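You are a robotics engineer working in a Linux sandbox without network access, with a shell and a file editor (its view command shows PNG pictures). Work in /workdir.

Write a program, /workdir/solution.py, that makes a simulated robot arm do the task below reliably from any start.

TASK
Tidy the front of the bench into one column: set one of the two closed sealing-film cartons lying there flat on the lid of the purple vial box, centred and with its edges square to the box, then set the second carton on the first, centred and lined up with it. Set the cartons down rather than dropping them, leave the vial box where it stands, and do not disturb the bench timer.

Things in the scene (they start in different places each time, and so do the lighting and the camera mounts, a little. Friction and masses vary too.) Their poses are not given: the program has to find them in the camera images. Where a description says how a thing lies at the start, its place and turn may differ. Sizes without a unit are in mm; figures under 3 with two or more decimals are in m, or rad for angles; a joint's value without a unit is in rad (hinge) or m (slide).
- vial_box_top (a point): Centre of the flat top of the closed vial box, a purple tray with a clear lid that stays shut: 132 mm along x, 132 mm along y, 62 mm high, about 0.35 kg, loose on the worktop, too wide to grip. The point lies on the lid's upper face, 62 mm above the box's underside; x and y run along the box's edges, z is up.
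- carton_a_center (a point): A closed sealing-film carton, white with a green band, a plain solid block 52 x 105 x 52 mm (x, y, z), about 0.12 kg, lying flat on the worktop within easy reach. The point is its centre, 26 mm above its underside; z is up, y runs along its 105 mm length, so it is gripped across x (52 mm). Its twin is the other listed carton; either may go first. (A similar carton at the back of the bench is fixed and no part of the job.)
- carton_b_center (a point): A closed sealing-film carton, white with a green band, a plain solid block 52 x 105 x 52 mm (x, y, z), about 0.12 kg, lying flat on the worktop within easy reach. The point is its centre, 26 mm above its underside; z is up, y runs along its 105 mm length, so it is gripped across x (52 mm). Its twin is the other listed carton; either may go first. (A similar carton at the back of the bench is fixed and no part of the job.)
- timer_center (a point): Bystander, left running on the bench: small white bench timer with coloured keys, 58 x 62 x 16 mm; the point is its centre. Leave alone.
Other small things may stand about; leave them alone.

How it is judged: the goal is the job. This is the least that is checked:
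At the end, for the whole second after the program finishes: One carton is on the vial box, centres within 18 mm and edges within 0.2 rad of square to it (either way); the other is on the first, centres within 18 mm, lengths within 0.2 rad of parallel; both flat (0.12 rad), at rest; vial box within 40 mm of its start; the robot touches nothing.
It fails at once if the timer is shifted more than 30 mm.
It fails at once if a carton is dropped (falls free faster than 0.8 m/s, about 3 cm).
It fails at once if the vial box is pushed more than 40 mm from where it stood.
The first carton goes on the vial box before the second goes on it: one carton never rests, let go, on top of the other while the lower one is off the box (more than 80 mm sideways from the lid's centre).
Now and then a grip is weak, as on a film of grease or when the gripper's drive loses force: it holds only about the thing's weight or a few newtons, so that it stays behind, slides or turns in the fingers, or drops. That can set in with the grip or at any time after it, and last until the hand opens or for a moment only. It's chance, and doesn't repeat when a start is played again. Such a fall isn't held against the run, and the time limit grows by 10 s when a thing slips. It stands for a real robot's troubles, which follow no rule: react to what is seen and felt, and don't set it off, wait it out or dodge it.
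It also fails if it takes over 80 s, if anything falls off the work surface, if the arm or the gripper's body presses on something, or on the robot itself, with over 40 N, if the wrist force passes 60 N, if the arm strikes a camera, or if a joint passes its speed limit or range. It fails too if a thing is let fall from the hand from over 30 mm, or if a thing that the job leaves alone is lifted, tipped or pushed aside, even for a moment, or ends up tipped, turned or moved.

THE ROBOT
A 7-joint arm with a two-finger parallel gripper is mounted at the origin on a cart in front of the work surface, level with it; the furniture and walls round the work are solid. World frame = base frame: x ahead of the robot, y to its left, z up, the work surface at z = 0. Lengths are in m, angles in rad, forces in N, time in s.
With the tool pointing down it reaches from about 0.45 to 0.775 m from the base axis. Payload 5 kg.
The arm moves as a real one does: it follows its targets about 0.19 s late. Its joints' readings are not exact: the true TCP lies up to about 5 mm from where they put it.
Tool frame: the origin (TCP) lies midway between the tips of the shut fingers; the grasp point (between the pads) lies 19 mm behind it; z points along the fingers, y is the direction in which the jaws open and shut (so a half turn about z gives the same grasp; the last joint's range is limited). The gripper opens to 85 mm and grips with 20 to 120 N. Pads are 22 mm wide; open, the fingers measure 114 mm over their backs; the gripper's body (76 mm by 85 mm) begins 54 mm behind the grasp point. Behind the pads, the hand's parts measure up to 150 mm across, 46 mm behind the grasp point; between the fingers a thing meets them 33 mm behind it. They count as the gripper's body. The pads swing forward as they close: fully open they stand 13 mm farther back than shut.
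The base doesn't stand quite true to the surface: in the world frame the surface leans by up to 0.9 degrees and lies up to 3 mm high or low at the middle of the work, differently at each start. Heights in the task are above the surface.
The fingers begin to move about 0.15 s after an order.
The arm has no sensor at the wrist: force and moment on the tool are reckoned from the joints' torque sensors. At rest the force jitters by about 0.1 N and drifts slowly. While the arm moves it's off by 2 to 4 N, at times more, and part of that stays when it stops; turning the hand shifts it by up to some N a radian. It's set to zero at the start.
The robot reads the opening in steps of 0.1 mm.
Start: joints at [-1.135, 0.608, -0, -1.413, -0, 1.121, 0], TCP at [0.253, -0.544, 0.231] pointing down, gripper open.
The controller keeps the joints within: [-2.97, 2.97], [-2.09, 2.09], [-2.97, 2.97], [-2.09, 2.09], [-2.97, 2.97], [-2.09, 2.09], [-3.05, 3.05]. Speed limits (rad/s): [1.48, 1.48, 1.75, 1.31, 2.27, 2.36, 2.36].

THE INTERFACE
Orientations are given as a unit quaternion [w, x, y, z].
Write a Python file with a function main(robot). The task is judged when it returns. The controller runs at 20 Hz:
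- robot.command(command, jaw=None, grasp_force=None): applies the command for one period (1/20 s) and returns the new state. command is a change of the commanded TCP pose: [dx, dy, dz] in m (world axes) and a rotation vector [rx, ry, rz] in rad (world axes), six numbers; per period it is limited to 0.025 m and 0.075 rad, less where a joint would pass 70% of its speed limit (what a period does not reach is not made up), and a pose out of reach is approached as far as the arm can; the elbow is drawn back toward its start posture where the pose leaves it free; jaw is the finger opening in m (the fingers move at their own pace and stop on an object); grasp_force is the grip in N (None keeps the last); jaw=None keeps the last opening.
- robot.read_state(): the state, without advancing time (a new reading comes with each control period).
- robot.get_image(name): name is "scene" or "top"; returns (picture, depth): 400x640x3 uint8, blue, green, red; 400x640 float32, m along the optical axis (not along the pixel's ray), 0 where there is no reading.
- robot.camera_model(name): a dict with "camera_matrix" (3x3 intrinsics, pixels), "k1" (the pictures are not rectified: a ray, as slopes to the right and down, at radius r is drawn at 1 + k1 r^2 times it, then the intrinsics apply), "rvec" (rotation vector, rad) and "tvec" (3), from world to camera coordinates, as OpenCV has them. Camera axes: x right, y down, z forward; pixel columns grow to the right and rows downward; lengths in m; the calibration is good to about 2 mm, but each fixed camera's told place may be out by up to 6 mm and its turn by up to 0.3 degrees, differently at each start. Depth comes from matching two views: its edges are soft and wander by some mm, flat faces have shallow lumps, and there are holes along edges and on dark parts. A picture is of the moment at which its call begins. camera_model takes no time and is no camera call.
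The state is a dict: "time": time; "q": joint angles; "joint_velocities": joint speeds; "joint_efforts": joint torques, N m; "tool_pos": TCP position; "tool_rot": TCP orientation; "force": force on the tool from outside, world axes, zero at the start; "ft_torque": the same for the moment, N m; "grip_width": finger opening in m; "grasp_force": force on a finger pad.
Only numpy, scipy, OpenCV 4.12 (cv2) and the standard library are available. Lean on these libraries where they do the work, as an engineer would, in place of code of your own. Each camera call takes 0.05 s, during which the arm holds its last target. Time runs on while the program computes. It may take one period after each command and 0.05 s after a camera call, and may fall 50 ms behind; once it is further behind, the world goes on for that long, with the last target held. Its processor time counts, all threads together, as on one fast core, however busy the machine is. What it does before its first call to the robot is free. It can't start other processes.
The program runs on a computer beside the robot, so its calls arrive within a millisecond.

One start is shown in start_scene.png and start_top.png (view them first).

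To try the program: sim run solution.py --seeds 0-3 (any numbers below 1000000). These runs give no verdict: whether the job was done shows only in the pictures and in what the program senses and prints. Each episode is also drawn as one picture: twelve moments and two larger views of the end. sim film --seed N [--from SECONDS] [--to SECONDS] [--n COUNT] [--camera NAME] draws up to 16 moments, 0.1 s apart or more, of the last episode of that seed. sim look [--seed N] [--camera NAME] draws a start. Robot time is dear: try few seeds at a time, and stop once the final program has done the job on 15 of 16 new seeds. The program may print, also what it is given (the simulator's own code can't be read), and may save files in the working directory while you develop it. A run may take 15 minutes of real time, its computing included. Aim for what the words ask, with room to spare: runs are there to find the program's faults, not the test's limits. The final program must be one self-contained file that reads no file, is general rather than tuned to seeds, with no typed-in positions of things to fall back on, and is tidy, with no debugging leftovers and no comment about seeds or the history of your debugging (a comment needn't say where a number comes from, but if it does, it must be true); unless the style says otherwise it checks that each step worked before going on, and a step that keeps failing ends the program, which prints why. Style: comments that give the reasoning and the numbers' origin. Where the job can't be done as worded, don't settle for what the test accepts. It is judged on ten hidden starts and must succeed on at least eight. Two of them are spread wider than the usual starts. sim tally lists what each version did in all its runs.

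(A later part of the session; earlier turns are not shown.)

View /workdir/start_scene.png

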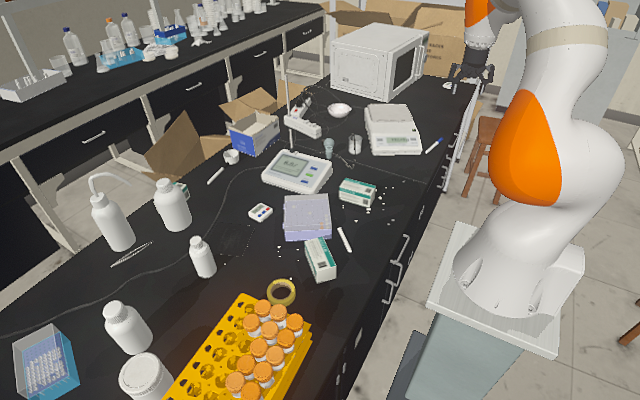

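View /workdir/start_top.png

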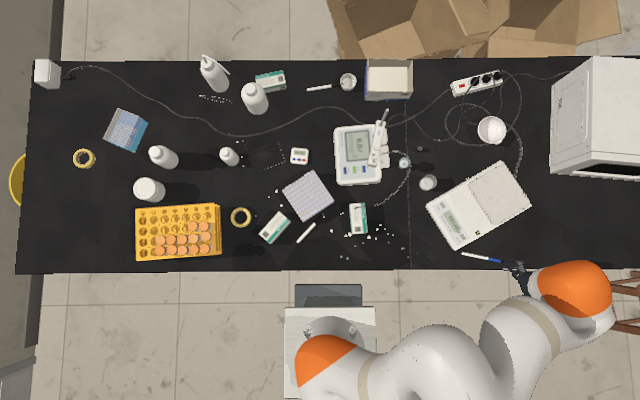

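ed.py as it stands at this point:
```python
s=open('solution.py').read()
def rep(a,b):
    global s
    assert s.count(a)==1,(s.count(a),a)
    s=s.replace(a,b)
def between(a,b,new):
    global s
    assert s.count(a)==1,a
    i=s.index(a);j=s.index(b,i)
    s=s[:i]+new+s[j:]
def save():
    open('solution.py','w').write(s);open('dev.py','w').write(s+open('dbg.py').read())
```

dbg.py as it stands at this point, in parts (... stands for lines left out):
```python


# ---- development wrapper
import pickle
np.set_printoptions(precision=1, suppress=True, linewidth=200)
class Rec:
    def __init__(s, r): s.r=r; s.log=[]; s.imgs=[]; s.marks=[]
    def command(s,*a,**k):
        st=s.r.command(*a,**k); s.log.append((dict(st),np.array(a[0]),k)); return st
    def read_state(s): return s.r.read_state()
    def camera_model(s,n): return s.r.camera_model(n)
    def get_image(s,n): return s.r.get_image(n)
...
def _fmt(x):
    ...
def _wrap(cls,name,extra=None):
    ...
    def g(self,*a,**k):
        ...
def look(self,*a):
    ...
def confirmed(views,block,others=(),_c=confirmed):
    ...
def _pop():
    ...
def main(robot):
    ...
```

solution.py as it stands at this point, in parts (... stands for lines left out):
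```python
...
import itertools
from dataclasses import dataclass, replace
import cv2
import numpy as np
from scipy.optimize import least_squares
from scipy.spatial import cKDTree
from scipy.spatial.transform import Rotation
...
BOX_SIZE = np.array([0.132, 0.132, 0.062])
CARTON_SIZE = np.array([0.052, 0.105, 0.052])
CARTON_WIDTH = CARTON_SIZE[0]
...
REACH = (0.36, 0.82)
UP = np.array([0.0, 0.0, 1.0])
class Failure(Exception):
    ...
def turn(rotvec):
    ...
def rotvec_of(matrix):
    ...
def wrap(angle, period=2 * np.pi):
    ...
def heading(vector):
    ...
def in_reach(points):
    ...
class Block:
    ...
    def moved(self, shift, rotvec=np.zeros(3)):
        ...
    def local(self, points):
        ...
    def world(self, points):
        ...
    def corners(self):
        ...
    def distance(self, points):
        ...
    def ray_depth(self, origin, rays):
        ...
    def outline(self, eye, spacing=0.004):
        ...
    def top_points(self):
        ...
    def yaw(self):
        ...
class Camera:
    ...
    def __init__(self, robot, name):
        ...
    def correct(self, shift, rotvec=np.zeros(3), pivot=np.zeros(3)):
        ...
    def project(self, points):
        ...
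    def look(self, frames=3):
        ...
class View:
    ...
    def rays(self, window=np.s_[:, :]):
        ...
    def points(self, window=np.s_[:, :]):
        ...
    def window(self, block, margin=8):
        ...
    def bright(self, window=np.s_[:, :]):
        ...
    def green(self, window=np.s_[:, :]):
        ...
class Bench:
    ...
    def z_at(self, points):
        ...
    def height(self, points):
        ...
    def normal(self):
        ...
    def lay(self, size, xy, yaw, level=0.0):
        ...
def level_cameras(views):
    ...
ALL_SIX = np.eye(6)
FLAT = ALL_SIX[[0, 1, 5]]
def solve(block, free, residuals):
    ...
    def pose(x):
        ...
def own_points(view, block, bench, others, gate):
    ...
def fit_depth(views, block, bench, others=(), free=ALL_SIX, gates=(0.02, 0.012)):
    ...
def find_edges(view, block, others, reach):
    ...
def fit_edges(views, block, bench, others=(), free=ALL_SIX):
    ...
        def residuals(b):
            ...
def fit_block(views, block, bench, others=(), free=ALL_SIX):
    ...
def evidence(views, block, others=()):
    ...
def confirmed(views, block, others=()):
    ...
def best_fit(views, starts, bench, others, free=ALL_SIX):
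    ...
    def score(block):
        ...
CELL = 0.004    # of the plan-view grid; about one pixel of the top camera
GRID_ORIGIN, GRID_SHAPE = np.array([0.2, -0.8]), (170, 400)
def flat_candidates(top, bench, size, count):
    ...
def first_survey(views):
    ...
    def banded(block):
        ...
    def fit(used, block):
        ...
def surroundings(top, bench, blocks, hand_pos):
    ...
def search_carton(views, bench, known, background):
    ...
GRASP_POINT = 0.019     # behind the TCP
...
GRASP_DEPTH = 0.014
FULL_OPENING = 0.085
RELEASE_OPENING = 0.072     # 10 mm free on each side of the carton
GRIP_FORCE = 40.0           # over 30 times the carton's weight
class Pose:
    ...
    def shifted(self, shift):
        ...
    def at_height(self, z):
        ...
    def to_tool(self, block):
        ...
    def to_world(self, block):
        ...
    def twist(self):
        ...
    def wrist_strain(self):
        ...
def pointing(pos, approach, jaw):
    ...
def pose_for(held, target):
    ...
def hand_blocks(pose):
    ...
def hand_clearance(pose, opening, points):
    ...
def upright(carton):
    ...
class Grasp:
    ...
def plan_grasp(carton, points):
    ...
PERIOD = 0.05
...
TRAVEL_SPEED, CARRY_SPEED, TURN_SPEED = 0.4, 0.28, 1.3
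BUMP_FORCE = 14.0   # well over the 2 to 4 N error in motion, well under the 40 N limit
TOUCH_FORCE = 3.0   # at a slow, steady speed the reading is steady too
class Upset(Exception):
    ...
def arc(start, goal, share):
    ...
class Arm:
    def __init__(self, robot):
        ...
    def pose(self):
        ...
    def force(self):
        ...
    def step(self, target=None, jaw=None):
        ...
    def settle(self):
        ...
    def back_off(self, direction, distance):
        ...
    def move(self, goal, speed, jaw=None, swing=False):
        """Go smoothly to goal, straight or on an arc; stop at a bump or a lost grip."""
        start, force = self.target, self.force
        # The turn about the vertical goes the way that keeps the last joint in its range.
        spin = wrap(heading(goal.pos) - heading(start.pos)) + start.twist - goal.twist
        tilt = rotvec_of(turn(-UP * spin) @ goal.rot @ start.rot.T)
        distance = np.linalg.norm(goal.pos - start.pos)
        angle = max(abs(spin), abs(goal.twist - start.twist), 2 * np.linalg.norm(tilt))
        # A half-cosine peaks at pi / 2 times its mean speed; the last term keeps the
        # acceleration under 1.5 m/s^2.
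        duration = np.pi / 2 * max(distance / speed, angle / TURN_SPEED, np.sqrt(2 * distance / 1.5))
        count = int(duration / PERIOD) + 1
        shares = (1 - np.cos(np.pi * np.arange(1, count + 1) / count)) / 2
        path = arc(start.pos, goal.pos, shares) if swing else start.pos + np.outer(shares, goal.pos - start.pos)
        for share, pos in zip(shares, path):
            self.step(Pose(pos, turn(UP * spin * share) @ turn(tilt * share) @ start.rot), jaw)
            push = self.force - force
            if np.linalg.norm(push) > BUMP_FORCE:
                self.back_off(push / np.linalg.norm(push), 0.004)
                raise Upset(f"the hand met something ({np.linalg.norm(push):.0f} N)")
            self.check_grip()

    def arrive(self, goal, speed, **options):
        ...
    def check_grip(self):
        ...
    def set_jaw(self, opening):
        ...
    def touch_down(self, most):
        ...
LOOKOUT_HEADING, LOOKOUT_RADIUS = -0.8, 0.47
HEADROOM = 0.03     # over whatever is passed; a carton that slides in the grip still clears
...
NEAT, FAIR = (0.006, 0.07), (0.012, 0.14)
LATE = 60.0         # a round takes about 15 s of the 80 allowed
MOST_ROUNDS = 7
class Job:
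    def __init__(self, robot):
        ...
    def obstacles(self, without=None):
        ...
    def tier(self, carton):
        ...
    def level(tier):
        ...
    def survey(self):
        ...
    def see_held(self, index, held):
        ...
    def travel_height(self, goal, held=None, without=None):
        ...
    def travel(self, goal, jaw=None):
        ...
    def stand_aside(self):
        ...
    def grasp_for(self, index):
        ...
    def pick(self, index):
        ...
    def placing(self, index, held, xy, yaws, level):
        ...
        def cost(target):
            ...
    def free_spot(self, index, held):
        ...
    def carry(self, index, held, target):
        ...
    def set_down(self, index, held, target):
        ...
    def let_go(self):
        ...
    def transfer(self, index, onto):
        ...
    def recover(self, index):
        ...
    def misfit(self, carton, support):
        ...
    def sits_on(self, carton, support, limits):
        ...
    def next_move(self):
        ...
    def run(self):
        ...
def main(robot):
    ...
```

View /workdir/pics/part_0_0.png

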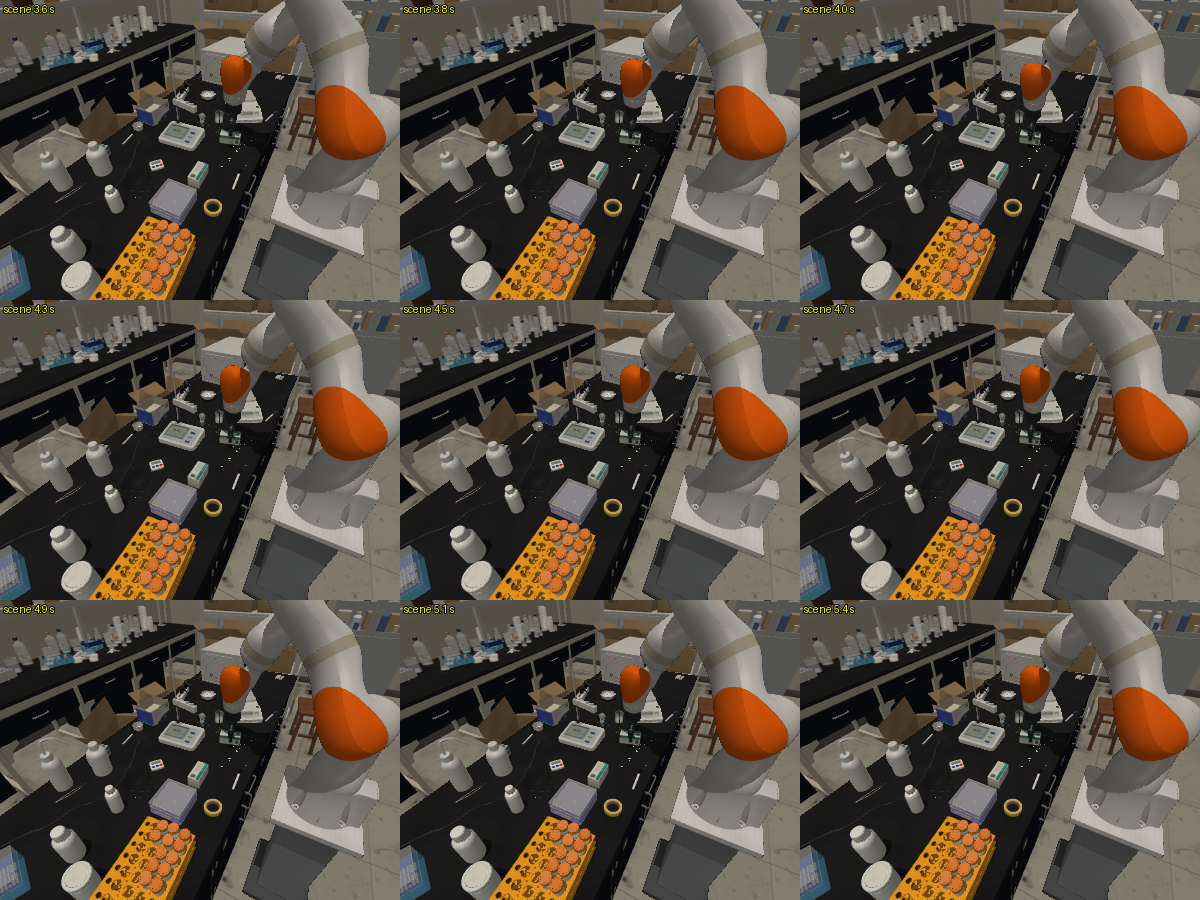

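```bash
cd /workdir; python3 - <<'E'
d=open('dbg.py').read()
d=d.replace("s.marks=[]","s.marks=[]; s.f=open('data/l%.5f.txt'%r.camera_model('top')['tvec'][1],'w',buffering=1); print(s.f.name)")
d=d.replace("return st\n","s.f.write('%.2f p %s cmd %s F %s w %.1f g %.1f q %s\\n'%(st['time'],np.round(st['tool_pos']*1000,1).tolist(),np.round(np.array(a[0])*1000,1).tolist(),np.round(st['force'],1).tolist(),st['grip_width']*1000,st['grasp_force'],np.round(st['q'],2).tolist())); return st\n",1)
open('dbg.py','w').write(d)
from ed import *
rep("""            push = self.force - force
            if np.linalg.norm(push) > BUMP_FORCE:
""","""            # Only a force that grows is a bump; one that fades is a contact being left.
            push = self.force
            if np.linalg.norm(push) > np.linalg.norm(force) + BUMP_FORCE:
""")
save()
E
sim run dev.py --seeds 0; cat data/l0.55652.txt | awk '$1>3.5 && $1<13' | cut -c1-130
```

```text
seed 0: ran (65.39 s, 1.09 s of it while the program computed)
  peaks (forces smoothed over 0.04 s; joint_speed as a share of its limit): {'wrist_N': 30.0, 'joint_speed': 0.31}
  printed:
    data/l0.55652.txt
    0.6 __init__  B([495.3 274.4  32.9] [-89.1  -0.1   0.6]) B([477.9 107.1  26.2] [3.  0.6 0. ]) B([ 452.8 -206.3   23. ] [-75.8  -0.    0.6])ev 0.99/0.00 0.88/0.02 0.86/0.02
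    0.6 grasp_for G([477.9 107.1  19.2] open 85 margin 16.5) 
    0.6 grasp_for G([ 452.8 -206.3   16. ] open 85 margin 16.5) 
    0.7 grasp_for G([ 452.8 -206.3   16. ] open 85 margin 16.5) 
    4.9 pick B([-0.1  0.1 -6.9] [ -90.    0. -180.]) w 51.5 f 40.4
    5.9 see_held B([ 0.7  0.  29.2] [ -90.    0. -180.]) bias [ 0.5 -1.8 -0. ] ev 0.96/0.01 0.96/0.01
    The carton sits askew in the hand; laying it down to grip it again.
    At 6.6 s the carton slipped out of the fingers; looking again.
    9.4 survey  B([495.3 274.4  32.9] [-89.1  -0.1   0.6]) B([477.9 106.9  26.2] [2.9 0.6 0.1]) B([ 451.1 -201.1   23.1] [-76.1   0.    0.6])ev 0.95/0.02 0.97/0.00
    9.4 grasp_for G([478.3 105.2  19.2] open 85 margin 16.5) 
    9.4 grasp_for G([ 451.6 -202.8   16.1] open 85 margin 16.5) 
    9.4 grasp_for G([ 451.6 -202.8   16.1] open 85 margin 16.5) 
    13.2 pick B([-0.2  0.1 -7. ] [ -89.9   -0.  -180. ]) w 51.5 f 40.4
    14.2 see_held B([ 0.6 -0.  -5.9] [ -89.9   -0.  -180. ]) bias [ 0.6 -2.3 -0. ] ev 0.92/0.03 0.92/0.03
    17.9 see_held B([ 1.2 -0.  -7.6] [ -89.9   -0.  -180. ]) bias [ 3.2 -2.3 -0. ] ev 0.96/0.01 0.96/0.01
    19.9 touch_down True [498.8 271.5  82.7] F [ -6.8 -14.5  10.6]
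    24.9 survey  B([495.7 274.7  32.9] [-89.2  -0.1   0.6]) B([477.9 106.8  26.2] [2.9 0.6 0.1]) B([495.  275.1  89.9] [0.5 0.6 0.1])ev 0.97/0.01 0.95/0.02
    24.9 grasp_for G([481.1 104.6  19.2] open 85 margin 16.5) 
    At 28.0 s the hand met something (16 N); looking again.
    32.7 survey  B([495.7 274.7  32.9] [-89.2  -0.1   0.6]) B([477.9 106.8  26.2] [3.  0.6 0.1]) B([494.9 275.2  89.9] [0.5 0.6 0.1])ev 0.97/0.01 0.95/0.01
    32.7 grasp_for G([481.2 104.6  19.2] open 85 margin 16.5) 
    At 35.9 s the hand met something (17 N); looking again.
    40.6 survey  B([495.7 274.7  32.9] [-89.1  -0.1   0.6]) B([477.9 107.   26.2] [3.  0.6 0.1]) B([495.  275.1  89.9] [0.4 0.6 0.1])ev 0.98/0.01 0.94/0.01
    40.6 grasp_for G([481.1 104.8  19.2] open 85 margin 16.5) 
    At 43.6 s the hand met something (17 N); looking again.
    48.1 survey  B([495.7 274.6  32.9] [-89.1  -0.1   0.6]) B([477.9 106.9  26.2] [2.9 0.6 0.1]) B([495.  275.1  89.9] [0.5 0.6 0.1])ev 0.97/0.01 0.96/0.01
    48.1 grasp_for G([481.2 104.7  19.2] open 85 margin 16.5) 
    At 51.3 s the hand met something (18 N); looking again.
    56.1 survey  B([495.7 274.7  32.9] [-89.2  -0.1   0.6]) B([477.9 106.9  26.2] [3.  0.6 0.1]) B([495.1 275.1  89.9] [0.3 0.6 0.1])ev 0.97/0.01 0.96/0.01
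    56.1 grasp_for G([481.1 104.7  19.2] open 85 margin 16.5) 
    At 59.3 s the hand met something (17 N); looking again.
    64.0 survey  B([495.7 274.7  32.9] [-89.1  -0.1   0.6]) B([477.9 106.8  26.2] [3.  0.6 0.1]) B([495.1 275.1  89.9] [0.5 0.6 0.1])ev 0.97/0.01 0.94/0.01
    Stopped: the column is still not right after 7 rounds.
    data/r0.55652.pkl
seed 0 drawn, picture: /workdir/pics/film_15_0.png
1 run
3.54 p [453.0, -206.5, 59.4] cmd [-0.0, 0.0, -3.6, 0.0, 0.0, 0.0] F [-10.7, -4.1, 1.4] w 85.0 g 0.0 q [-0.57, 0.7, 0.18, -1.83, -0
3.59 p [453.0, -206.5, 56.7] cmd [-0.0, 0.0, -3.8, 0.0, 0.0, 0.0] F [-10.3, -4.1, 1.0] w 85.0 g 0.0 q [-0.57, 0.7, 0.18, -1.83, -0
3.64 p [453.0, -206.5, 53.6] cmd [-0.0, 0.0, -3.9, 0.0, -0.0, 0.0] F [-10.0, -5.3, 0.3] w 85.0 g 0.0 q [-0.57, 0.71, 0.17, -1.83, 
3.69 p [453.0, -206.4, 50.3] cmd [-0.0, 0.0, -3.9, 0.0, -0.0, 0.0] F [-10.3, -4.7, 0.6] w 85.0 g 0.0 q [-0.56, 0.72, 0.17, -1.83, 
3.74 p [453.0, -206.4, 46.7] cmd [-0.0, 0.0, -3.8, 0.0, 0.0, 0.0] F [-10.3, -4.5, 0.3] w 85.0 g 0.0 q [-0.56, 0.72, 0.16, -1.83, -
3.79 p [453.0, -206.4, 43.0] cmd [-0.0, 0.0, -3.6, 0.0, 0.0, 0.0] F [-9.9, -5.2, 0.7] w 85.0 g 0.0 q [-0.56, 0.73, 0.16, -1.83, -0
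3.84 p [453.0, -206.3, 39.3] cmd [-0.0, 0.0, -3.3, 0.0, 0.0, 0.0] F [-10.1, -5.4, 0.9] w 85.0 g 0.0 q [-0.55, 0.74, 0.16, -1.83, -
3.89 p [453.0, -206.3, 35.7] cmd [-0.0, 0.0, -3.0, 0.0, 0.0, 0.0] F [-9.8, -5.1, 1.0] w 85.0 g 0.0 q [-0.55, 0.74, 0.15, -1.83, -0
3.94 p [453.0, -206.2, 32.1] cmd [-0.0, 0.0, -2.5, 0.0, 0.0, 0.0] F [-10.5, -4.6, 0.8] w 85.0 g 0.0 q [-0.55, 0.75, 0.15, -1.83, -
3.99 p [452.9, -206.2, 28.8] cmd [-0.0, 0.0, -2.0, 0.0, -0.0, 0.0] F [-10.6, -4.4, 1.3] w 85.0 g 0.0 q [-0.54, 0.76, 0.15, -1.83, 
4.04 p [452.9, -206.2, 25.8] cmd [-0.0, 0.0, -1.5, 0.0, 0.0, 0.0] F [-10.2, -4.0, 0.8] w 85.0 g 0.0 q [-0.54, 0.76, 0.14, -1.83, -
4.09 p [452.9, -206.1, 23.2] cmd [-0.0, 0.0, -0.9, 0.0, 0.0, 0.0] F [-10.1, -3.8, 0.5] w 85.0 g 0.0 q [-0.54, 0.77, 0.14, -1.83, -
4.14 p [452.9, -206.1, 21.0] cmd [-0.0, 0.0, -0.3, 0.0, 0.0, 0.0] F [-9.7, -4.4, 0.7] w 85.0 g 0.0 q [-0.54, 0.77, 0.14, -1.83, -0
4.19 p [452.8, -206.1, 19.3] cmd [0.0, 0.0, 0.0, 0.0, 0.0, 0.0] F [-9.9, -4.1, 0.5] w 85.0 g 0.0 q [-0.53, 0.78, 0.13, -1.83, -0.1
4.24 p [452.8, -206.1, 18.1] cmd [0.0, 0.0, 0.0, 0.0, 0.0, 0.0] F [-9.3, -4.6, 0.9] w 85.0 g 0.0 q [-0.53, 0.78, 0.13, -1.83, -0.1
4.29 p [452.8, -206.1, 17.3] cmd [0.0, 0.0, 0.0, 0.0, 0.0, 0.0] F [-9.2, -4.5, 0.5] w 85.0 g 0.0 q [-0.53, 0.78, 0.13, -1.83, -0.1
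4.34 p [452.8, -206.1, 16.8] cmd [0.0, 0.0, 0.0, 0.0, 0.0, 0.0] F [-9.5, -4.6, 0.1] w 85.0 g 0.0 q [-0.53, 0.78, 0.13, -1.83, -0.1
4.39 p [452.8, -206.1, 16.5] cmd [0.0, 0.0, 0.0, 0.0, 0.0, 0.0] F [-9.6, -4.7, 0.1] w 85.0 g 0.0 q [-0.53, 0.78, 0.12, -1.83, -0.1
4.44 p [452.8, -206.1, 16.3] cmd [0.0, 0.0, 0.0, 0.0, 0.0, 0.0] F [-9.5, -4.7, 0.1] w 85.0 g 0.0 q [-0.53, 0.78, 0.12, -1.83, -0.1
4.49 p [452.8, -206.1, 16.1] cmd [0.0, 0.0, 0.0, 0.0, 0.0, 0.0] F [-9.6, -4.7, 0.3] w 85.0 g 0.0 q [-0.52, 0.78, 0.12, -1.83, -0.1
4.54 p [452.8, -206.1, 16.1] cmd [0.0, 0.0, 0.0, 0.0, 0.0, 0.0] F [-9.6, -4.7, 0.4] w 85.0 g 0.0 q [-0.52, 0.78, 0.12, -1.83, -0.1
4.59 p [452.8, -206.1, 16.0] cmd [0.0, 0.0, 0.0, 0.0, 0.0, 0.0] F [-9.5, -4.7, 0.4] w 85.0 g 0.0 q [-0.52, 0.78, 0.12, -1.83, -0.1
4.64 p [452.8, -206.1, 16.0] cmd [0.0, 0.0, 0.0, 0.0, 0.0, 0.0] F [-9.6, -4.8, 0.4] w 79.5 g 0.0 q [-0.52, 0.78, 0.12, -1.83, -0.1
4.69 p [452.8, -206.1, 16.0] cmd [0.0, 0.0, 0.0, 0.0, 0.0, 0.0] F [-9.7, -4.7, 0.4] w 72.8 g 0.0 q [-0.52, 0.78, 0.11, -1.83, -0.1
4.74 p [452.8, -206.1, 16.0] cmd [0.0, 0.0, 0.0, 0.0, 0.0, 0.0] F [-9.7, -4.8, 0.4] w 65.8 g 0.0 q [-0.52, 0.78, 0.11, -1.83, -0.1
4.79 p [452.8, -206.1, 16.0] cmd [0.0, 0.0, 0.0, 0.0, 0.0, 0.0] F [-9.7, -4.8, 0.4] w 58.5 g 0.0 q [-0.52, 0.78, 0.11, -1.83, -0.1
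4.84 p [452.9, -206.1, 16.0] cmd [0.0, 0.0, 0.0, 0.0, 0.0, 0.0] F [-14.9, 0.0, 44.1] w 51.6 g 36.2 q [-0.52, 0.78, 0.11, -1.83, -0
4.89 p [452.9, -206.1, 16.2] cmd [0.0, 0.0, 0.0, 0.0, 0.0, 0.0] F [-11.5, -3.9, 9.9] w 51.5 g 40.4 q [-0.51, 0.78, 0.11, -1.83, -0
4.94 p [452.9, -206.1, 16.2] cmd [0.0, 0.0, 0.0, 0.0, 0.0, 0.0] F [-11.6, -3.9, 10.5] w 51.5 g 40.4 q [-0.51, 0.78, 0.11, -1.83, -
4.99 p [452.9, -206.1, 16.2] cmd [0.0, 0.0, 1.3, 0.0, 0.0, 0.0] F [-11.3, -4.0, 9.5] w 51.5 g 40.4 q [-0.51, 0.78, 0.1, -1.83, -0.
5.04 p [452.9, -206.1, 16.3] cmd [0.0, 0.0, 3.8, 0.0, 0.0, 0.0] F [-9.3, -5.3, -1.4] w 51.5 g 41.3 q [-0.51, 0.78, 0.1, -1.83, -0.
5.09 p [452.8, -206.1, 17.0] cmd [0.0, 0.0, 5.7, 0.0, 0.0, 0.0] F [-9.8, -4.9, -2.8] w 51.5 g 41.3 q [-0.51, 0.78, 0.1, -1.83, -0.
5.14 p [452.7, -206.0, 18.8] cmd [0.0, 0.0, 6.7, 0.0, 0.0, 0.0] F [-9.9, -5.3, -3.4] w 51.9 g 7.7 q [-0.51, 0.78, 0.1, -1.83, -0.1
5.19 p [452.7, -206.0, 22.0] cmd [0.0, 0.0, 6.7, 0.0, 0.0, 0.0] F [-10.9, -5.6, -2.0] w 51.9 g 4.0 q [-0.51, 0.77, 0.1, -1.83, -0.
5.24 p [452.8, -206.0, 26.4] cmd [0.0, 0.0, 5.7, 0.0, 0.0, 0.0] F [-9.9, -4.5, -2.8] w 51.9 g 3.5 q [-0.51, 0.76, 0.1, -1.83, -0.1
5.29 p [452.8, -206.1, 31.5] cmd [0.0, 0.0, 3.8, 0.0, 0.0, 0.0] F [-9.8, -4.5, -2.1] w 51.9 g 2.9 q [-0.51, 0.75, 0.1, -1.83, -0.1
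5.34 p [452.9, -206.2, 36.7] cmd [0.0, 0.0, 1.3, 0.0, 0.0, 0.0] F [-10.3, -3.8, -2.0] w 51.9 g 2.4 q [-0.51, 0.74, 0.1, -1.83, -0.
5.39 p [453.0, -206.1, 41.2] cmd [0.0, 0.0, 0.0, 0.0, 0.0, 0.0] F [-9.6, -4.0, -0.9] w 51.9 g 2.0 q [-0.51, 0.73, 0.1, -1.83, -0.1
5.44 p [453.0, -206.2, 44.7] cmd [0.0, 0.0, 0.0, 0.0, 0.0, 0.0] F [-9.9, -5.5, -0.8] w 51.9 g 3.1 q [-0.51, 0.72, 0.1, -1.83, -0.1
5.49 p [453.0, -206.2, 47.0] cmd [0.0, 0.0, 0.0, 0.0, 0.0, 0.0] F [-9.5, -5.7, -1.5] w 51.8 g 3.5 q [-0.51, 0.72, 0.1, -1.83, -0.1
5.54 p [453.0, -206.2, 48.5] cmd [0.0, 0.0, 0.0, 0.0, 0.0, 0.0] F [-9.5, -5.9, -2.1] w 51.7 g 3.6 q [-0.51, 0.71, 0.1, -1.83, -0.1
5.59 p [452.9, -206.2, 49.5] cmd [0.0, 0.0, 0.0, 0.0, 0.0, 0.0] F [-10.0, -5.6, -2.0] w 51.6 g 3.6 q [-0.51, 0.71, 0.1, -1.83, -0.
5.64 p [452.9, -206.2, 50.1] cmd [0.0, 0.0, 0.0, 0.0, 0.0, 0.0] F [-9.9, -5.4, -2.2] w 51.5 g 3.6 q [-0.51, 0.71, 0.1, -1.83, -0.1
5.69 p [452.9, -206.1, 50.4] cmd [0.0, 0.0, 0.0, 0.0, 0.0, 0.0] F [-9.8, -5.8, -2.3] w 51.4 g 3.6 q [-0.51, 0.71, 0.1, -1.83, -0.0
5.74 p [452.9, -206.1, 50.6] cmd [0.0, 0.0, 0.0, 0.0, 0.0, 0.0] F [-9.4, -5.7, -2.3] w 51.3 g 3.6 q [-0.5, 0.71, 0.09, -1.83, -0.0
5.79 p [452.9, -206.1, 50.8] cmd [0.0, 0.0, 0.0, 0.0, 0.0, 0.0] F [-9.5, -5.7, -2.3] w 51.2 g 3.6 q [-0.5, 0.71, 0.09, -1.83, -0.0
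5.94 p [452.8, -206.1, 50.9] cmd [0.0, 0.0, 0.0, 0.0, 0.0, 0.0] F [-9.5, -5.6, -2.4] w 51.1 g 3.6 q [-0.5, 0.71, 0.09, -1.83, -0.0
5.99 p [452.9, -206.1, 50.9] cmd [0.0, 0.0, 1.8, 0.0, 0.0, 0.0] F [-9.4, -5.5, -2.7] w 51.0 g 3.6 q [-0.5, 0.71, 0.09, -1.83, -0.0
6.04 p [452.9, -206.1, 51.3] cmd [0.0, 0.0, 5.0, 0.0, 0.0, 0.0] F [-9.8, -5.7, 15.0] w 48.1 g 8.6 q [-0.5, 0.71, 0.09, -1.83, -0.0
6.09 p [453.0, -206.2, 52.4] cmd [0.0, 0.0, 7.5, 0.0, 0.0, 0.0] F [-9.2, -5.9, -2.3] w 45.8 g 1.5 q [-0.5, 0.71, 0.09, -1.83, -0.0
6.14 p [452.8, -206.1, 54.9] cmd [0.0, 0.0, 8.9, 0.0, 0.0, 0.0] F [-9.4, -5.5, -3.6] w 37.9 g 0.4 q [-0.5, 0.7, 0.09, -1.83, -0.08
6.19 p [452.8, -206.1, 59.0] cmd [0.0, 0.0, 0.0, 0.0, 0.0, 0.0] F [-9.2, -5.8, -2.4] w 30.1 g 0.3 q [-0.5, 0.69, 0.09, -1.83, -0.0
6.24 p [452.9, -206.2, 63.7] cmd [0.0, 0.0, 0.0, 0.0, 0.0, 0.0] F [-9.6, -5.9, -1.6] w 22.0 g 0.3 q [-0.5, 0.68, 0.09, -1.83, -0.0
6.29 p [453.0, -206.2, 67.4] cmd [0.0, 0.0, 0.0, 0.0, 0.0, 0.0] F [-9.4, -4.6, -1.2] w 14.1 g 0.0 q [-0.5, 0.67, 0.09, -1.83, -0.0
6.34 p [453.0, -206.2, 70.0] cmd [0.0, 0.0, 0.0, 0.0, 0.0, 0.0] F [-9.3, -4.2, -1.3] w 6.0 g 0.0 q [-0.5, 0.67, 0.09, -1.83, -0.08
6.39 p [453.0, -206.2, 71.6] cmd [0.0, 0.0, 0.0, 0.0, 0.0, 0.0] F [-9.1, -4.8, -1.3] w 0.3 g 0.0 q [-0.5, 0.67, 0.09, -1.83, -0.07
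6.44 p [452.9, -206.2, 72.6] cmd [0.0, 0.0, 0.0, 0.0, 0.0, 0.0] F [-9.5, -4.6, -1.3] w 0.0 g 0.0 q [-0.5, 0.66, 0.09, -1.83, -0.07
6.49 p [452.9, -206.1, 73.2] cmd [0.0, 0.0, 0.0, 0.0, 0.0, 0.0] F [-9.5, -4.7, -1.3] w 0.0 g 0.0 q [-0.5, 0.66, 0.08, -1.83, -0.07
6.54 p [452.9, -206.1, 73.6] cmd [0.0, 0.0, 0.0, 0.0, 0.0, 0.0] F [-9.6, -4.7, -1.3] w 0.0 g 0.0 q [-0.5, 0.66, 0.08, -1.83, -0.07
6.59 p [452.9, -206.1, 73.9] cmd [0.0, 0.0, 0.0, 0.0, 0.0, 0.0] F [-9.6, -4.6, -1.4] w 0.0 g 0.0 q [-0.5, 0.66, 0.08, -1.83, -0.07
6.64 p [452.9, -206.1, 74.0] cmd [0.0, 0.0, 0.0, 0.0, 0.0, 0.0] F [-9.7, -4.7, -1.4] w 0.0 g 0.0 q [-0.49, 0.66, 0.08, -1.83, -0.0
6.69 p [452.9, -206.1, 74.1] cmd [0.0, 0.0, 1.8, 0.0, 0.0, 0.0] F [-9.6, -4.5, -1.7] w 0.0 g 0.0 q [-0.49, 0.66, 0.08, -1.83, -0.0
6.74 p [452.8, -206.1, 74.4] cmd [0.0, 0.0, 5.4, 0.0, 0.0, 0.0] F [-9.8, -4.4, -2.2] w 0.0 g 0.0 q [-0.49, 0.66, 0.08, -1.83, -0.0
6.79 p [452.8, -206.1, 75.5] cmd [0.0, 0.0, 8.6, 0.0, 0.0, 0.0] F [-10.3, -4.5, -3.0] w 0.0 g 0.0 q [-0.49, 0.66, 0.08, -1.83, -0.
6.84 p [452.7, -206.0, 78.3] cmd [0.0, 0.0, 11.4, 0.0, 0.0, 0.0] F [-10.2, -4.4, -4.4] w 0.0 g 0.0 q [-0.49, 0.65, 0.08, -1.83, -0
6.89 p [452.7, -206.0, 83.2] cmd [0.0, 0.0, 13.4, 0.0, 0.0, 0.0] F [-10.1, -4.1, -3.1] w 0.0 g 0.0 q [-0.49, 0.64, 0.08, -1.83, -0
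6.94 p [452.8, -206.1, 90.5] cmd [0.0, 0.0, 14.7, 0.0, 0.0, 0.0] F [-10.2, -4.8, -3.4] w 0.0 g 0.0 q [-0.49, 0.63, 0.08, -1.83, -0
6.99 p [452.9, -206.2, 100.0] cmd [0.0, 0.0, 15.2, 0.0, 0.0, 0.0] F [-10.2, -4.7, -4.1] w 0.0 g 0.0 q [-0.49, 0.61, 0.08, -1.83, -
7.04 p [453.1, -206.3, 111.3] cmd [0.0, 0.0, 14.7, 0.0, 0.0, 0.0] F [-10.1, -5.2, -2.7] w 0.0 g 0.0 q [-0.49, 0.59, 0.08, -1.82, -
7.09 p [453.3, -206.4, 124.0] cmd [0.0, 0.0, 13.4, 0.0, 0.0, 0.0] F [-10.4, -4.1, -2.1] w 0.0 g 0.0 q [-0.49, 0.57, 0.08, -1.82, -
7.14 p [453.4, -206.5, 137.3] cmd [0.0, 0.0, 11.4, 0.0, 0.0, 0.0] F [-10.0, -4.2, -1.5] w 0.0 g 0.0 q [-0.49, 0.55, 0.08, -1.81, -
7.19 p [453.5, -206.6, 150.5] cmd [0.0, 0.0, 8.6, 0.0, 0.0, 0.0] F [-9.3, -4.1, -1.8] w 0.0 g 0.0 q [-0.49, 0.52, 0.08, -1.8, -0.0
7.24 p [453.6, -206.6, 163.0] cmd [0.0, 0.0, 5.4, 0.0, 0.0, 0.0] F [-8.6, -4.7, -1.7] w 0.0 g 0.0 q [-0.49, 0.5, 0.08, -1.8, -0.04
7.29 p [453.6, -206.6, 173.9] cmd [0.0, 0.0, 1.8, 0.0, 0.0, 0.0] F [-10.0, -5.8, -0.4] w 0.0 g 0.0 q [-0.49, 0.48, 0.08, -1.79, -0
7.34 p [453.5, -206.5, 182.6] cmd [-0.4, -0.6, 0.0, -0.0, -0.0, -3.8] F [-9.9, -5.5, -0.1] w 0.0 g 0.0 q [-0.49, 0.47, 0.08, -1.78
7.39 p [453.4, -206.5, 189.0] cmd [-1.1, -1.7, 0.0, -0.1, -0.0, -11.4] F [-9.3, -4.8, 0.0] w 0.0 g 0.0 q [-0.49, 0.46, 0.08, -1.78
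7.44 p [453.0, -206.8, 193.2] cmd [-1.9, -2.8, 0.0, -0.2, -0.1, -18.8] F [-9.0, -5.1, -1.2] w 0.0 g 0.0 q [-0.49, 0.45, 0.08, -1.7
7.49 p [452.3, -207.6, 195.9] cmd [-2.6, -3.8, 0.0, -0.2, -0.1, -26.0] F [-8.5, -3.9, -0.9] w 0.0 g 0.0 q [-0.49, 0.45, 0.07, -1.7
7.54 p [451.1, -209.2, 197.6] cmd [-3.3, -4.8, 0.0, -0.3, -0.1, -32.8] F [-7.9, -2.7, -1.1] w 0.0 g 0.0 q [-0.49, 0.45, 0.07, -1.7
7.59 p [449.4, -211.6, 198.6] cmd [-4.0, -5.7, 0.0, -0.4, -0.1, -39.1] F [-7.8, -2.3, -1.1] w 0.0 g 0.0 q [-0.5, 0.44, 0.06, -1.78
7.64 p [447.1, -214.9, 199.2] cmd [-4.7, -6.4, 0.0, -0.4, -0.1, -44.8] F [-7.5, -2.0, -0.9] w 0.0 g 0.0 q [-0.5, 0.44, 0.06, -1.78
7.69 p [444.2, -219.1, 199.6] cmd [-5.3, -7.0, 0.0, -0.5, -0.1, -49.8] F [-7.6, -1.9, -0.4] w 0.0 g 0.0 q [-0.5, 0.44, 0.05, -1.78
7.74 p [440.6, -224.1, 199.8] cmd [-5.9, -7.5, 0.0, -0.5, -0.0, -54.2] F [-7.6, -1.4, -0.6] w 0.0 g 0.0 q [-0.51, 0.44, 0.04, -1.7
7.79 p [436.4, -229.9, 199.9] cmd [-6.4, -7.9, 0.0, -0.6, 0.0, -57.7] F [-7.6, -1.3, -0.6] w 0.0 g 0.0 q [-0.51, 0.43, 0.03, -1.79
7.84 p [431.5, -236.4, 200.0] cmd [-6.9, -8.1, 0.0, -0.6, 0.0, -60.5] F [-7.4, -1.7, 0.2] w 0.0 g 0.0 q [-0.52, 0.43, 0.01, -1.79,
7.89 p [426.1, -243.3, 200.1] cmd [-7.3, -8.1, 0.0, -0.6, 0.1, -62.3] F [-7.2, -1.4, -0.5] w 0.0 g 0.0 q [-0.52, 0.43, 0.0, -1.8, 
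7.94 p [420.2, -250.7, 200.1] cmd [-7.5, -8.0, 0.0, -0.6, 0.1, -63.2] F [-7.7, -1.9, -0.9] w 0.0 g 0.0 q [-0.53, 0.42, -0.01, -1.8
7.99 p [413.7, -258.4, 200.1] cmd [-7.7, -7.8, 0.0, -0.6, 0.2, -63.2] F [-7.0, -1.4, -0.3] w 0.0 g 0.0 q [-0.54, 0.42, -0.03, -1.8
8.04 p [406.9, -266.2, 200.1] cmd [-7.7, -7.5, 0.0, -0.6, 0.2, -62.3] F [-5.6, 0.0, -0.3] w 0.0 g 0.0 q [-0.55, 0.42, -0.04, -1.81
8.09 p [399.8, -274.0, 200.1] cmd [-7.6, -7.1, 0.0, -0.6, 0.2, -60.5] F [-6.1, 0.1, -0.1] w 0.0 g 0.0 q [-0.56, 0.42, -0.06, -1.82
8.14 p [392.4, -281.7, 200.1] cmd [-7.4, -6.6, 0.0, -0.5, 0.2, -57.7] F [-6.3, 0.0, -0.1] w 0.0 g 0.0 q [-0.56, 0.41, -0.08, -1.82
8.19 p [385.0, -289.2, 200.1] cmd [-7.1, -6.0, 0.0, -0.5, 0.3, -54.2] F [-5.5, -0.8, -0.4] w 0.0 g 0.0 q [-0.57, 0.41, -0.09, -1.8
8.24 p [377.5, -296.3, 200.1] cmd [-6.6, -5.4, 0.0, -0.4, 0.3, -49.8] F [-5.9, -0.7, -0.2] w 0.0 g 0.0 q [-0.58, 0.41, -0.11, -1.8
8.29 p [370.2, -302.9, 200.1] cmd [-6.0, -4.7, 0.0, -0.4, 0.2, -44.8] F [-5.3, -0.5, 0.4] w 0.0 g 0.0 q [-0.59, 0.4, -0.12, -1.83,
8.34 p [363.2, -309.1, 200.2] cmd [-5.3, -4.1, 0.0, -0.3, 0.2, -39.1] F [-4.8, -0.4, 0.2] w 0.0 g 0.0 q [-0.6, 0.4, -0.13, -1.84, 
8.39 p [356.6, -314.7, 200.2] cmd [-4.5, -3.3, 0.0, -0.3, 0.2, -32.8] F [-5.1, 0.6, -0.5] w 0.0 g 0.0 q [-0.61, 0.4, -0.15, -1.84,
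8.44 p [350.5, -319.7, 200.2] cmd [-3.6, -2.6, 0.0, -0.2, 0.2, -26.0] F [-4.2, 0.4, -0.3] w 0.0 g 0.0 q [-0.61, 0.4, -0.16, -1.85,
8.49 p [345.0, -324.1, 200.2] cmd [-2.6, -1.9, 0.0, -0.1, 0.1, -18.8] F [-3.3, 0.5, -0.3] w 0.0 g 0.0 q [-0.62, 0.4, -0.17, -1.85,
8.54 p [340.3, -327.8, 200.2] cmd [-1.6, -1.1, 0.0, -0.1, 0.1, -11.4] F [-3.5, 1.4, -0.5] w 0.0 g 0.0 q [-0.63, 0.39, -0.17, -1.85
8.59 p [336.4, -330.7, 200.2] cmd [-0.5, -0.4, 0.0, -0.0, 0.0, -3.8] F [-3.5, 0.5, -1.1] w 0.0 g 0.0 q [-0.63, 0.39, -0.18, -1.86,
8.64 p [333.3, -332.9, 200.2] cmd [0.0, 0.0, 0.0, 0.0, 0.0, 0.0] F [-3.7, 0.5, -0.2] w 0.0 g 0.0 q [-0.64, 0.39, -0.18, -1.86, 0.0
8.69 p [331.2, -334.5, 200.2] cmd [0.0, 0.0, 0.0, 0.0, 0.0, 0.0] F [-3.3, 0.6, -0.4] w 0.0 g 0.0 q [-0.64, 0.39, -0.18, -1.86, 0.0
8.74 p [329.8, -335.5, 200.2] cmd [0.0, 0.0, 0.0, 0.0, 0.0, 0.0] F [-2.7, 1.0, -0.5] w 0.0 g 0.0 q [-0.64, 0.39, -0.18, -1.86, 0.0
8.79 p [328.9, -336.1, 200.2] cmd [0.0, 0.0, 0.0, 0.0, 0.0, 0.0] F [-2.2, 1.1, -0.5] w 0.0 g 0.0 q [-0.65, 0.39, -0.18, -1.86, 0.0
8.84 p [328.3, -336.5, 200.2] cmd [0.0, 0.0, 0.0, 0.0, 0.0, 0.0] F [-2.3, 1.3, -0.4] w 0.0 g 0.0 q [-0.65, 0.39, -0.18, -1.86, 0.0
8.89 p [328.0, -336.8, 200.2] cmd [0.0, 0.0, 0.0, 0.0, 0.0, 0.0] F [-2.3, 1.6, -0.5] w 0.0 g 0.0 q [-0.65, 0.39, -0.18, -1.86, 0.0
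8.94 p [327.8, -336.9, 200.2] cmd [0.0, 0.0, 0.0, 0.0, 0.0, 0.0] F [-2.3, 1.3, -0.4] w 0.0 g 0.0 q [-0.65, 0.39, -0.18, -1.86, 0.0
8.99 p [327.6, -337.0, 200.2] cmd [0.0, 0.0, 0.0, 0.0, 0.0, 0.0] F [-2.3, 1.2, -0.3] w 0.0 g 0.0 q [-0.66, 0.39, -0.18, -1.86, 0.0
9.48 p [327.4, -337.1, 200.2] cmd [0.5, 0.4, -0.4, 0.0, -0.0, 3.8] F [-2.5, 0.9, -0.3] w 0.0 g 0.0 q [-0.66, 0.39, -0.17, -1.86, 0
9.53 p [327.6, -337.1, 200.2] cmd [1.6, 1.2, -1.3, 0.1, -0.1, 11.3] F [-2.5, 0.7, -0.2] w 0.0 g 0.0 q [-0.66, 0.39, -0.17, -1.86, 
9.58 p [327.9, -336.9, 199.9] cmd [2.6, 1.9, -2.2, 0.1, -0.1, 18.7] F [-3.6, 0.4, 0.4] w 0.0 g 0.0 q [-0.66, 0.39, -0.17, -1.86, 0
9.63 p [328.7, -336.3, 199.2] cmd [3.5, 2.7, -3.0, 0.2, -0.2, 25.8] F [-4.3, -0.2, 0.4] w 5.9 g 0.0 q [-0.66, 0.39, -0.17, -1.86, 
9.68 p [330.2, -335.2, 198.0] cmd [4.4, 3.4, -3.8, 0.2, -0.2, 32.5] F [-4.8, -1.6, 0.9] w 13.4 g 0.0 q [-0.66, 0.39, -0.16, -1.86,
9.73 p [332.4, -333.6, 196.1] cmd [5.2, 4.2, -4.5, 0.3, -0.3, 38.7] F [-4.7, -1.5, 0.8] w 20.8 g 0.0 q [-0.66, 0.4, -0.16, -1.86, 
9.78 p [335.5, -331.3, 193.4] cmd [6.0, 4.9, -5.2, 0.4, -0.3, 44.4] F [-5.5, -2.0, 1.0] w 28.3 g 0.0 q [-0.66, 0.4, -0.15, -1.86, 
9.83 p [339.4, -328.3, 190.1] cmd [6.5, 5.5, -5.7, 0.4, -0.3, 49.5] F [-4.8, -0.9, 1.5] w 35.8 g 0.0 q [-0.66, 0.41, -0.14, -1.86,
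9.88 p [344.1, -324.6, 186.1] cmd [7.0, 6.2, -6.2, 0.5, -0.3, 53.8] F [-6.2, -1.8, 1.3] w 43.2 g 0.0 q [-0.65, 0.42, -0.13, -1.86,
9.93 p [349.5, -320.3, 181.4] cmd [7.4, 6.8, -6.7, 0.5, -0.3, 57.3] F [-6.7, -1.8, 1.5] w 50.7 g 0.0 q [-0.65, 0.42, -0.11, -1.86,
9.98 p [355.4, -315.3, 176.2] cmd [7.6, 7.3, -7.0, 0.5, -0.3, 60.0] F [-6.2, -2.2, 0.5] w 58.0 g 0.0 q [-0.65, 0.43, -0.1, -1.86, 
10.03 p [362.0, -309.7, 170.4] cmd [7.7, 7.7, -7.2, 0.6, -0.2, 61.8] F [-7.3, -0.5, 0.1] w 65.3 g 0.0 q [-0.64, 0.45, -0.08, -1.86
10.08 p [368.9, -303.5, 164.2] cmd [7.6, 8.0, -7.3, 0.6, -0.2, 62.7] F [-6.7, -0.5, 0.9] w 72.3 g 0.0 q [-0.64, 0.46, -0.07, -1.86
10.13 p [376.0, -296.8, 157.6] cmd [7.5, 8.2, -7.3, 0.6, -0.2, 62.7] F [-5.7, -1.5, 0.6] w 78.9 g 0.0 q [-0.63, 0.47, -0.05, -1.86
10.18 p [383.4, -289.6, 150.8] cmd [7.2, 8.3, -7.2, 0.6, -0.1, 61.8] F [-7.4, -2.3, 0.6] w 84.5 g 0.0 q [-0.62, 0.49, -0.03, -1.86
10.23 p [390.7, -282.1, 143.8] cmd [6.8, 8.2, -7.0, 0.6, -0.1, 60.0] F [-7.4, -2.6, 0.5] w 85.0 g 0.0 q [-0.61, 0.5, -0.02, -1.86,
10.28 p [398.0, -274.3, 136.8] cmd [6.3, 8.0, -6.7, 0.6, -0.0, 57.3] F [-7.6, -2.9, 0.2] w 85.0 g 0.0 q [-0.61, 0.52, 0.0, -1.86, 
10.33 p [405.1, -266.3, 129.8] cmd [5.8, 7.6, -6.2, 0.5, -0.0, 53.8] F [-8.1, -2.5, 0.4] w 85.0 g 0.0 q [-0.6, 0.53, 0.02, -1.86, 
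10.38 p [411.9, -258.4, 122.9] cmd [5.2, 7.2, -5.7, 0.5, 0.0, 49.5] F [-8.9, -2.7, -0.2] w 85.0 g 0.0 q [-0.59, 0.55, 0.03, -1.86,
10.43 p [418.3, -250.5, 116.3] cmd [4.6, 6.5, -5.2, 0.4, 0.0, 44.4] F [-8.5, -3.4, -0.8] w 85.0 g 0.0 q [-0.58, 0.56, 0.05, -1.86,
10.48 p [424.3, -242.9, 110.1] cmd [3.9, 5.8, -4.5, 0.4, 0.0, 38.7] F [-9.3, -2.6, 0.2] w 85.0 g 0.0 q [-0.57, 0.58, 0.06, -1.85, 
10.53 p [429.7, -235.7, 104.2] cmd [3.2, 4.9, -3.8, 0.3, 0.0, 32.5] F [-9.6, -4.2, -0.2] w 85.0 g 0.0 q [-0.56, 0.59, 0.07, -1.85,
10.58 p [434.5, -229.0, 98.9] cmd [2.5, 3.9, -3.0, 0.3, 0.0, 25.8] F [-9.1, -3.8, 0.1] w 85.0 g 0.0 q [-0.55, 0.6, 0.08, -1.85, -0
10.63 p [438.7, -223.0, 94.2] cmd [1.8, 2.8, -2.2, 0.2, 0.0, 18.7] F [-8.9, -4.8, -0.1] w 85.0 g 0.0 q [-0.54, 0.61, 0.09, -1.85, 
10.68 p [442.2, -217.7, 90.2] cmd [1.1, 1.7, -1.3, 0.1, 0.0, 11.3] F [-8.9, -4.3, -0.2] w 85.0 g 0.0 q [-0.54, 0.62, 0.1, -1.84, -
10.73 p [445.1, -213.4, 86.9] cmd [0.4, 0.6, -0.4, 0.0, 0.0, 3.8] F [-10.1, -4.4, 0.1] w 85.0 g 0.0 q [-0.53, 0.63, 0.1, -1.84, -0
10.78 p [447.3, -210.0, 84.3] cmd [0.0, 0.0, 0.0, 0.0, 0.0, 0.0] F [-10.1, -4.4, 0.3] w 85.0 g 0.0 q [-0.53, 0.64, 0.11, -1.84, -0
10.83 p [448.8, -207.6, 82.5] cmd [0.0, 0.0, 0.0, 0.0, 0.0, 0.0] F [-10.1, -4.7, 0.7] w 85.0 g 0.0 q [-0.52, 0.64, 0.11, -1.84, -0
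10.88 p [449.8, -206.0, 81.3] cmd [0.0, 0.0, 0.0, 0.0, 0.0, 0.0] F [-10.4, -4.6, 0.8] w 85.0 g 0.0 q [-0.52, 0.64, 0.11, -1.84, -0
10.93 p [450.5, -205.0, 80.5] cmd [0.0, 0.0, 0.0, 0.0, 0.0, 0.0] F [-10.5, -5.0, -0.4] w 85.0 g 0.0 q [-0.52, 0.65, 0.11, -1.84, -
10.98 p [450.8, -204.4, 80.1] cmd [0.0, 0.0, 0.0, 0.0, 0.0, 0.0] F [-10.0, -5.3, -0.3] w 85.0 g 0.0 q [-0.51, 0.65, 0.11, -1.84, -
11.03 p [451.1, -204.0, 79.8] cmd [0.0, 0.0, 0.0, 0.0, 0.0, 0.0] F [-10.2, -5.4, -0.4] w 85.0 g 0.0 q [-0.51, 0.65, 0.11, -1.84, -
11.08 p [451.2, -203.8, 79.6] cmd [0.0, 0.0, 0.0, 0.0, 0.0, 0.0] F [-10.4, -5.7, -0.4] w 85.0 g 0.0 q [-0.51, 0.65, 0.11, -1.84, -
11.13 p [451.3, -203.7, 79.5] cmd [0.0, 0.0, 0.0, 0.0, 0.0, 0.0] F [-10.6, -5.9, -0.4] w 85.0 g 0.0 q [-0.51, 0.65, 0.11, -1.84, -
11.18 p [451.4, -203.6, 79.4] cmd [0.0, 0.0, -1.3, 0.0, -0.0, 0.3] F [-10.6, -5.8, -0.4] w 85.0 g 0.0 q [-0.51, 0.65, 0.1, -1.84, 
11.23 p [451.4, -203.5, 79.2] cmd [0.1, 0.1, -3.4, 0.0, -0.0, 0.7] F [-10.7, -5.7, 0.0] w 85.0 g 0.0 q [-0.51, 0.65, 0.1, -1.84, -
11.28 p [451.5, -203.5, 78.5] cmd [0.1, 0.1, -4.2, 0.0, -0.0, 0.9] F [-10.9, -5.7, 0.2] w 85.0 g 0.0 q [-0.51, 0.65, 0.1, -1.84, -
11.33 p [451.6, -203.5, 76.9] cmd [0.1, 0.1, -3.4, 0.0, -0.0, 0.7] F [-10.9, -5.5, 0.4] w 85.0 g 0.0 q [-0.51, 0.65, 0.1, -1.84, -
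11.38 p [451.7, -203.4, 74.6] cmd [0.0, 0.0, -1.3, 0.0, -0.0, 0.3] F [-10.8, -4.7, 0.8] w 85.0 g 0.0 q [-0.5, 0.66, 0.1, -1.84, -0
11.43 p [451.7, -203.3, 72.0] cmd [-0.0, 0.0, -0.3, 0.0, 0.0, 0.0] F [-9.9, -4.6, -0.1] w 85.0 g 0.0 q [-0.5, 0.66, 0.1, -1.84, -0
11.48 p [451.7, -203.2, 69.9] cmd [-0.0, 0.0, -0.9, 0.0, 0.0, 0.0] F [-10.1, -4.9, -0.4] w 85.0 g 0.0 q [-0.5, 0.67, 0.09, -1.84, 
11.53 p [451.7, -203.2, 68.2] cmd [-0.0, 0.0, -1.5, 0.0, 0.0, 0.0] F [-10.0, -4.5, 0.8] w 85.0 g 0.0 q [-0.5, 0.67, 0.09, -1.84, -
11.58 p [451.8, -203.1, 66.8] cmd [-0.0, 0.0, -2.0, 0.0, 0.0, 0.0] F [-9.6, -4.4, 0.6] w 85.0 g 0.0 q [-0.5, 0.67, 0.09, -1.84, -0
11.63 p [451.8, -203.1, 65.3] cmd [-0.0, 0.0, -2.5, 0.0, 0.0, 0.0] F [-10.2, -4.6, 1.3] w 85.0 g 0.0 q [-0.5, 0.68, 0.09, -1.84, -
11.68 p [451.8, -203.1, 63.6] cmd [-0.0, 0.0, -3.0, 0.0, 0.0, 0.0] F [-9.7, -4.7, 1.4] w 85.0 g 0.0 q [-0.5, 0.68, 0.09, -1.84, -0
11.73 p [451.9, -203.1, 61.6] cmd [-0.0, 0.0, -3.3, 0.0, 0.0, 0.0] F [-9.1, -5.0, 1.2] w 85.0 g 0.0 q [-0.5, 0.68, 0.09, -1.84, -0
11.78 p [451.9, -203.1, 59.3] cmd [-0.0, 0.0, -3.6, 0.0, 0.0, 0.0] F [-9.0, -4.8, 1.1] w 85.0 g 0.0 q [-0.49, 0.69, 0.09, -1.84, -
11.83 p [451.9, -203.0, 56.6] cmd [-0.0, 0.0, -3.8, 0.0, 0.0, 0.0] F [-9.2, -4.8, 0.7] w 85.0 g 0.0 q [-0.49, 0.69, 0.08, -1.84, -
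11.88 p [451.9, -203.0, 53.5] cmd [-0.0, 0.0, -3.9, 0.0, 0.0, 0.0] F [-8.9, -5.1, 1.0] w 85.0 g 0.0 q [-0.49, 0.7, 0.08, -1.84, -0
11.93 p [451.9, -203.0, 50.2] cmd [-0.0, 0.0, -3.9, 0.0, 0.0, 0.0] F [-8.5, -4.5, 1.1] w 85.0 g 0.0 q [-0.49, 0.71, 0.08, -1.84, -
11.98 p [451.8, -202.9, 46.7] cmd [-0.0, 0.0, -3.8, 0.0, -0.0, -0.0] F [-9.2, -5.2, 0.7] w 85.0 g 0.0 q [-0.49, 0.71, 0.08, -1.84,
12.03 p [451.8, -202.9, 43.0] cmd [-0.0, 0.0, -3.6, 0.0, 0.0, 0.0] F [-9.4, -5.3, 0.2] w 85.0 g 0.0 q [-0.49, 0.72, 0.08, -1.84, -
12.08 p [451.8, -202.9, 39.3] cmd [-0.0, 0.0, -3.3, 0.0, -0.0, 0.0] F [-9.6, -4.8, 1.2] w 85.0 g 0.0 q [-0.49, 0.73, 0.08, -1.84, 
12.13 p [451.8, -202.8, 35.6] cmd [-0.0, 0.0, -3.0, 0.0, 0.0, 0.0] F [-9.6, -4.8, 0.8] w 85.0 g 0.0 q [-0.48, 0.74, 0.07, -1.84, -
12.18 p [451.8, -202.8, 32.1] cmd [-0.0, 0.0, -2.5, 0.0, 0.0, 0.0] F [-9.8, -4.7, -0.1] w 85.0 g 0.0 q [-0.48, 0.74, 0.07, -1.84, 
12.23 p [451.8, -202.7, 28.8] cmd [-0.0, 0.0, -2.0, 0.0, 0.0, 0.0] F [-9.8, -4.6, 0.8] w 85.0 g 0.0 q [-0.48, 0.75, 0.07, -1.84, -
12.28 p [451.8, -202.7, 25.8] cmd [-0.0, 0.0, -1.5, 0.0, 0.0, 0.0] F [-10.6, -4.4, 0.8] w 85.0 g 0.0 q [-0.48, 0.76, 0.07, -1.84, 
12.33 p [451.7, -202.7, 23.1] cmd [-0.0, 0.0, -0.9, 0.0, 0.0, 0.0] F [-10.3, -3.9, 1.3] w 85.0 g 0.0 q [-0.48, 0.76, 0.07, -1.84, 
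12.38 p [451.7, -202.6, 20.9] cmd [-0.0, 0.0, -0.3, 0.0, 0.0, 0.0] F [-10.8, -4.5, 1.5] w 85.0 g 0.0 q [-0.48, 0.77, 0.07, -1.84, 
12.43 p [451.7, -202.6, 19.2] cmd [0.0, 0.0, 0.0, 0.0, 0.0, 0.0] F [-10.2, -4.4, 0.6] w 85.0 g 0.0 q [-0.48, 0.77, 0.06, -1.83, -0
12.48 p [451.7, -202.6, 18.0] cmd [0.0, 0.0, 0.0, 0.0, 0.0, 0.0] F [-9.4, -4.6, 0.9] w 85.0 g 0.0 q [-0.48, 0.77, 0.06, -1.83, -0.
12.53 p [451.7, -202.6, 17.2] cmd [0.0, 0.0, 0.0, 0.0, 0.0, 0.0] F [-9.4, -4.3, 0.8] w 85.0 g 0.0 q [-0.48, 0.77, 0.06, -1.83, -0.
12.58 p [451.7, -202.6, 16.7] cmd [0.0, 0.0, 0.0, 0.0, 0.0, 0.0] F [-9.2, -4.3, 1.0] w 85.0 g 0.0 q [-0.47, 0.77, 0.06, -1.83, -0.
12.63 p [451.7, -202.6, 16.4] cmd [0.0, 0.0, 0.0, 0.0, 0.0, 0.0] F [-9.5, -4.3, 1.2] w 85.0 g 0.0 q [-0.47, 0.78, 0.06, -1.83, -0.
12.68 p [451.7, -202.6, 16.2] cmd [0.0, 0.0, 0.0, 0.0, 0.0, 0.0] F [-9.4, -4.4, 0.9] w 85.0 g 0.0 q [-0.47, 0.78, 0.06, -1.83, -0.
12.73 p [451.7, -202.6, 16.1] cmd [0.0, 0.0, 0.0, 0.0, 0.0, 0.0] F [-9.5, -4.3, 1.1] w 85.0 g 0.0 q [-0.47, 0.78, 0.06, -1.83, -0.
12.78 p [451.7, -202.6, 16.0] cmd [0.0, 0.0, 0.0, 0.0, 0.0, 0.0] F [-9.3, -4.2, 1.2] w 85.0 g 0.0 q [-0.47, 0.78, 0.06, -1.83, -0.
12.83 p [451.7, -202.6, 16.0] cmd [0.0, 0.0, 0.0, 0.0, 0.0, 0.0] F [-9.2, -4.2, 1.2] w 85.0 g 0.0 q [-0.47, 0.78, 0.06, -1.83, -0.
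12.88 p [451.7, -202.6, 16.0] cmd [0.0, 0.0, 0.0, 0.0, 0.0, 0.0] F [-9.2, -4.2, 1.2] w 79.5 g 0.0 q [-0.47, 0.78, 0.06, -1.83, -0.
12.93 p [451.7, -202.6, 15.9] cmd [0.0, 0.0, 0.0, 0.0, 0.0, 0.0] F [-9.3, -4.2, 1.2] w 72.7 g 0.0 q [-0.47, 0.78, 0.06, -1.83, -0.
12.98 p [451.7, -202.6, 15.9] cmd [0.0, 0.0, 0.0, 0.0, 0.0, 0.0] F [-9.2, -4.3, 1.2] w 65.8 g 0.0 q [-0.47, 0.78, 0.06, -1.83, -0.
```

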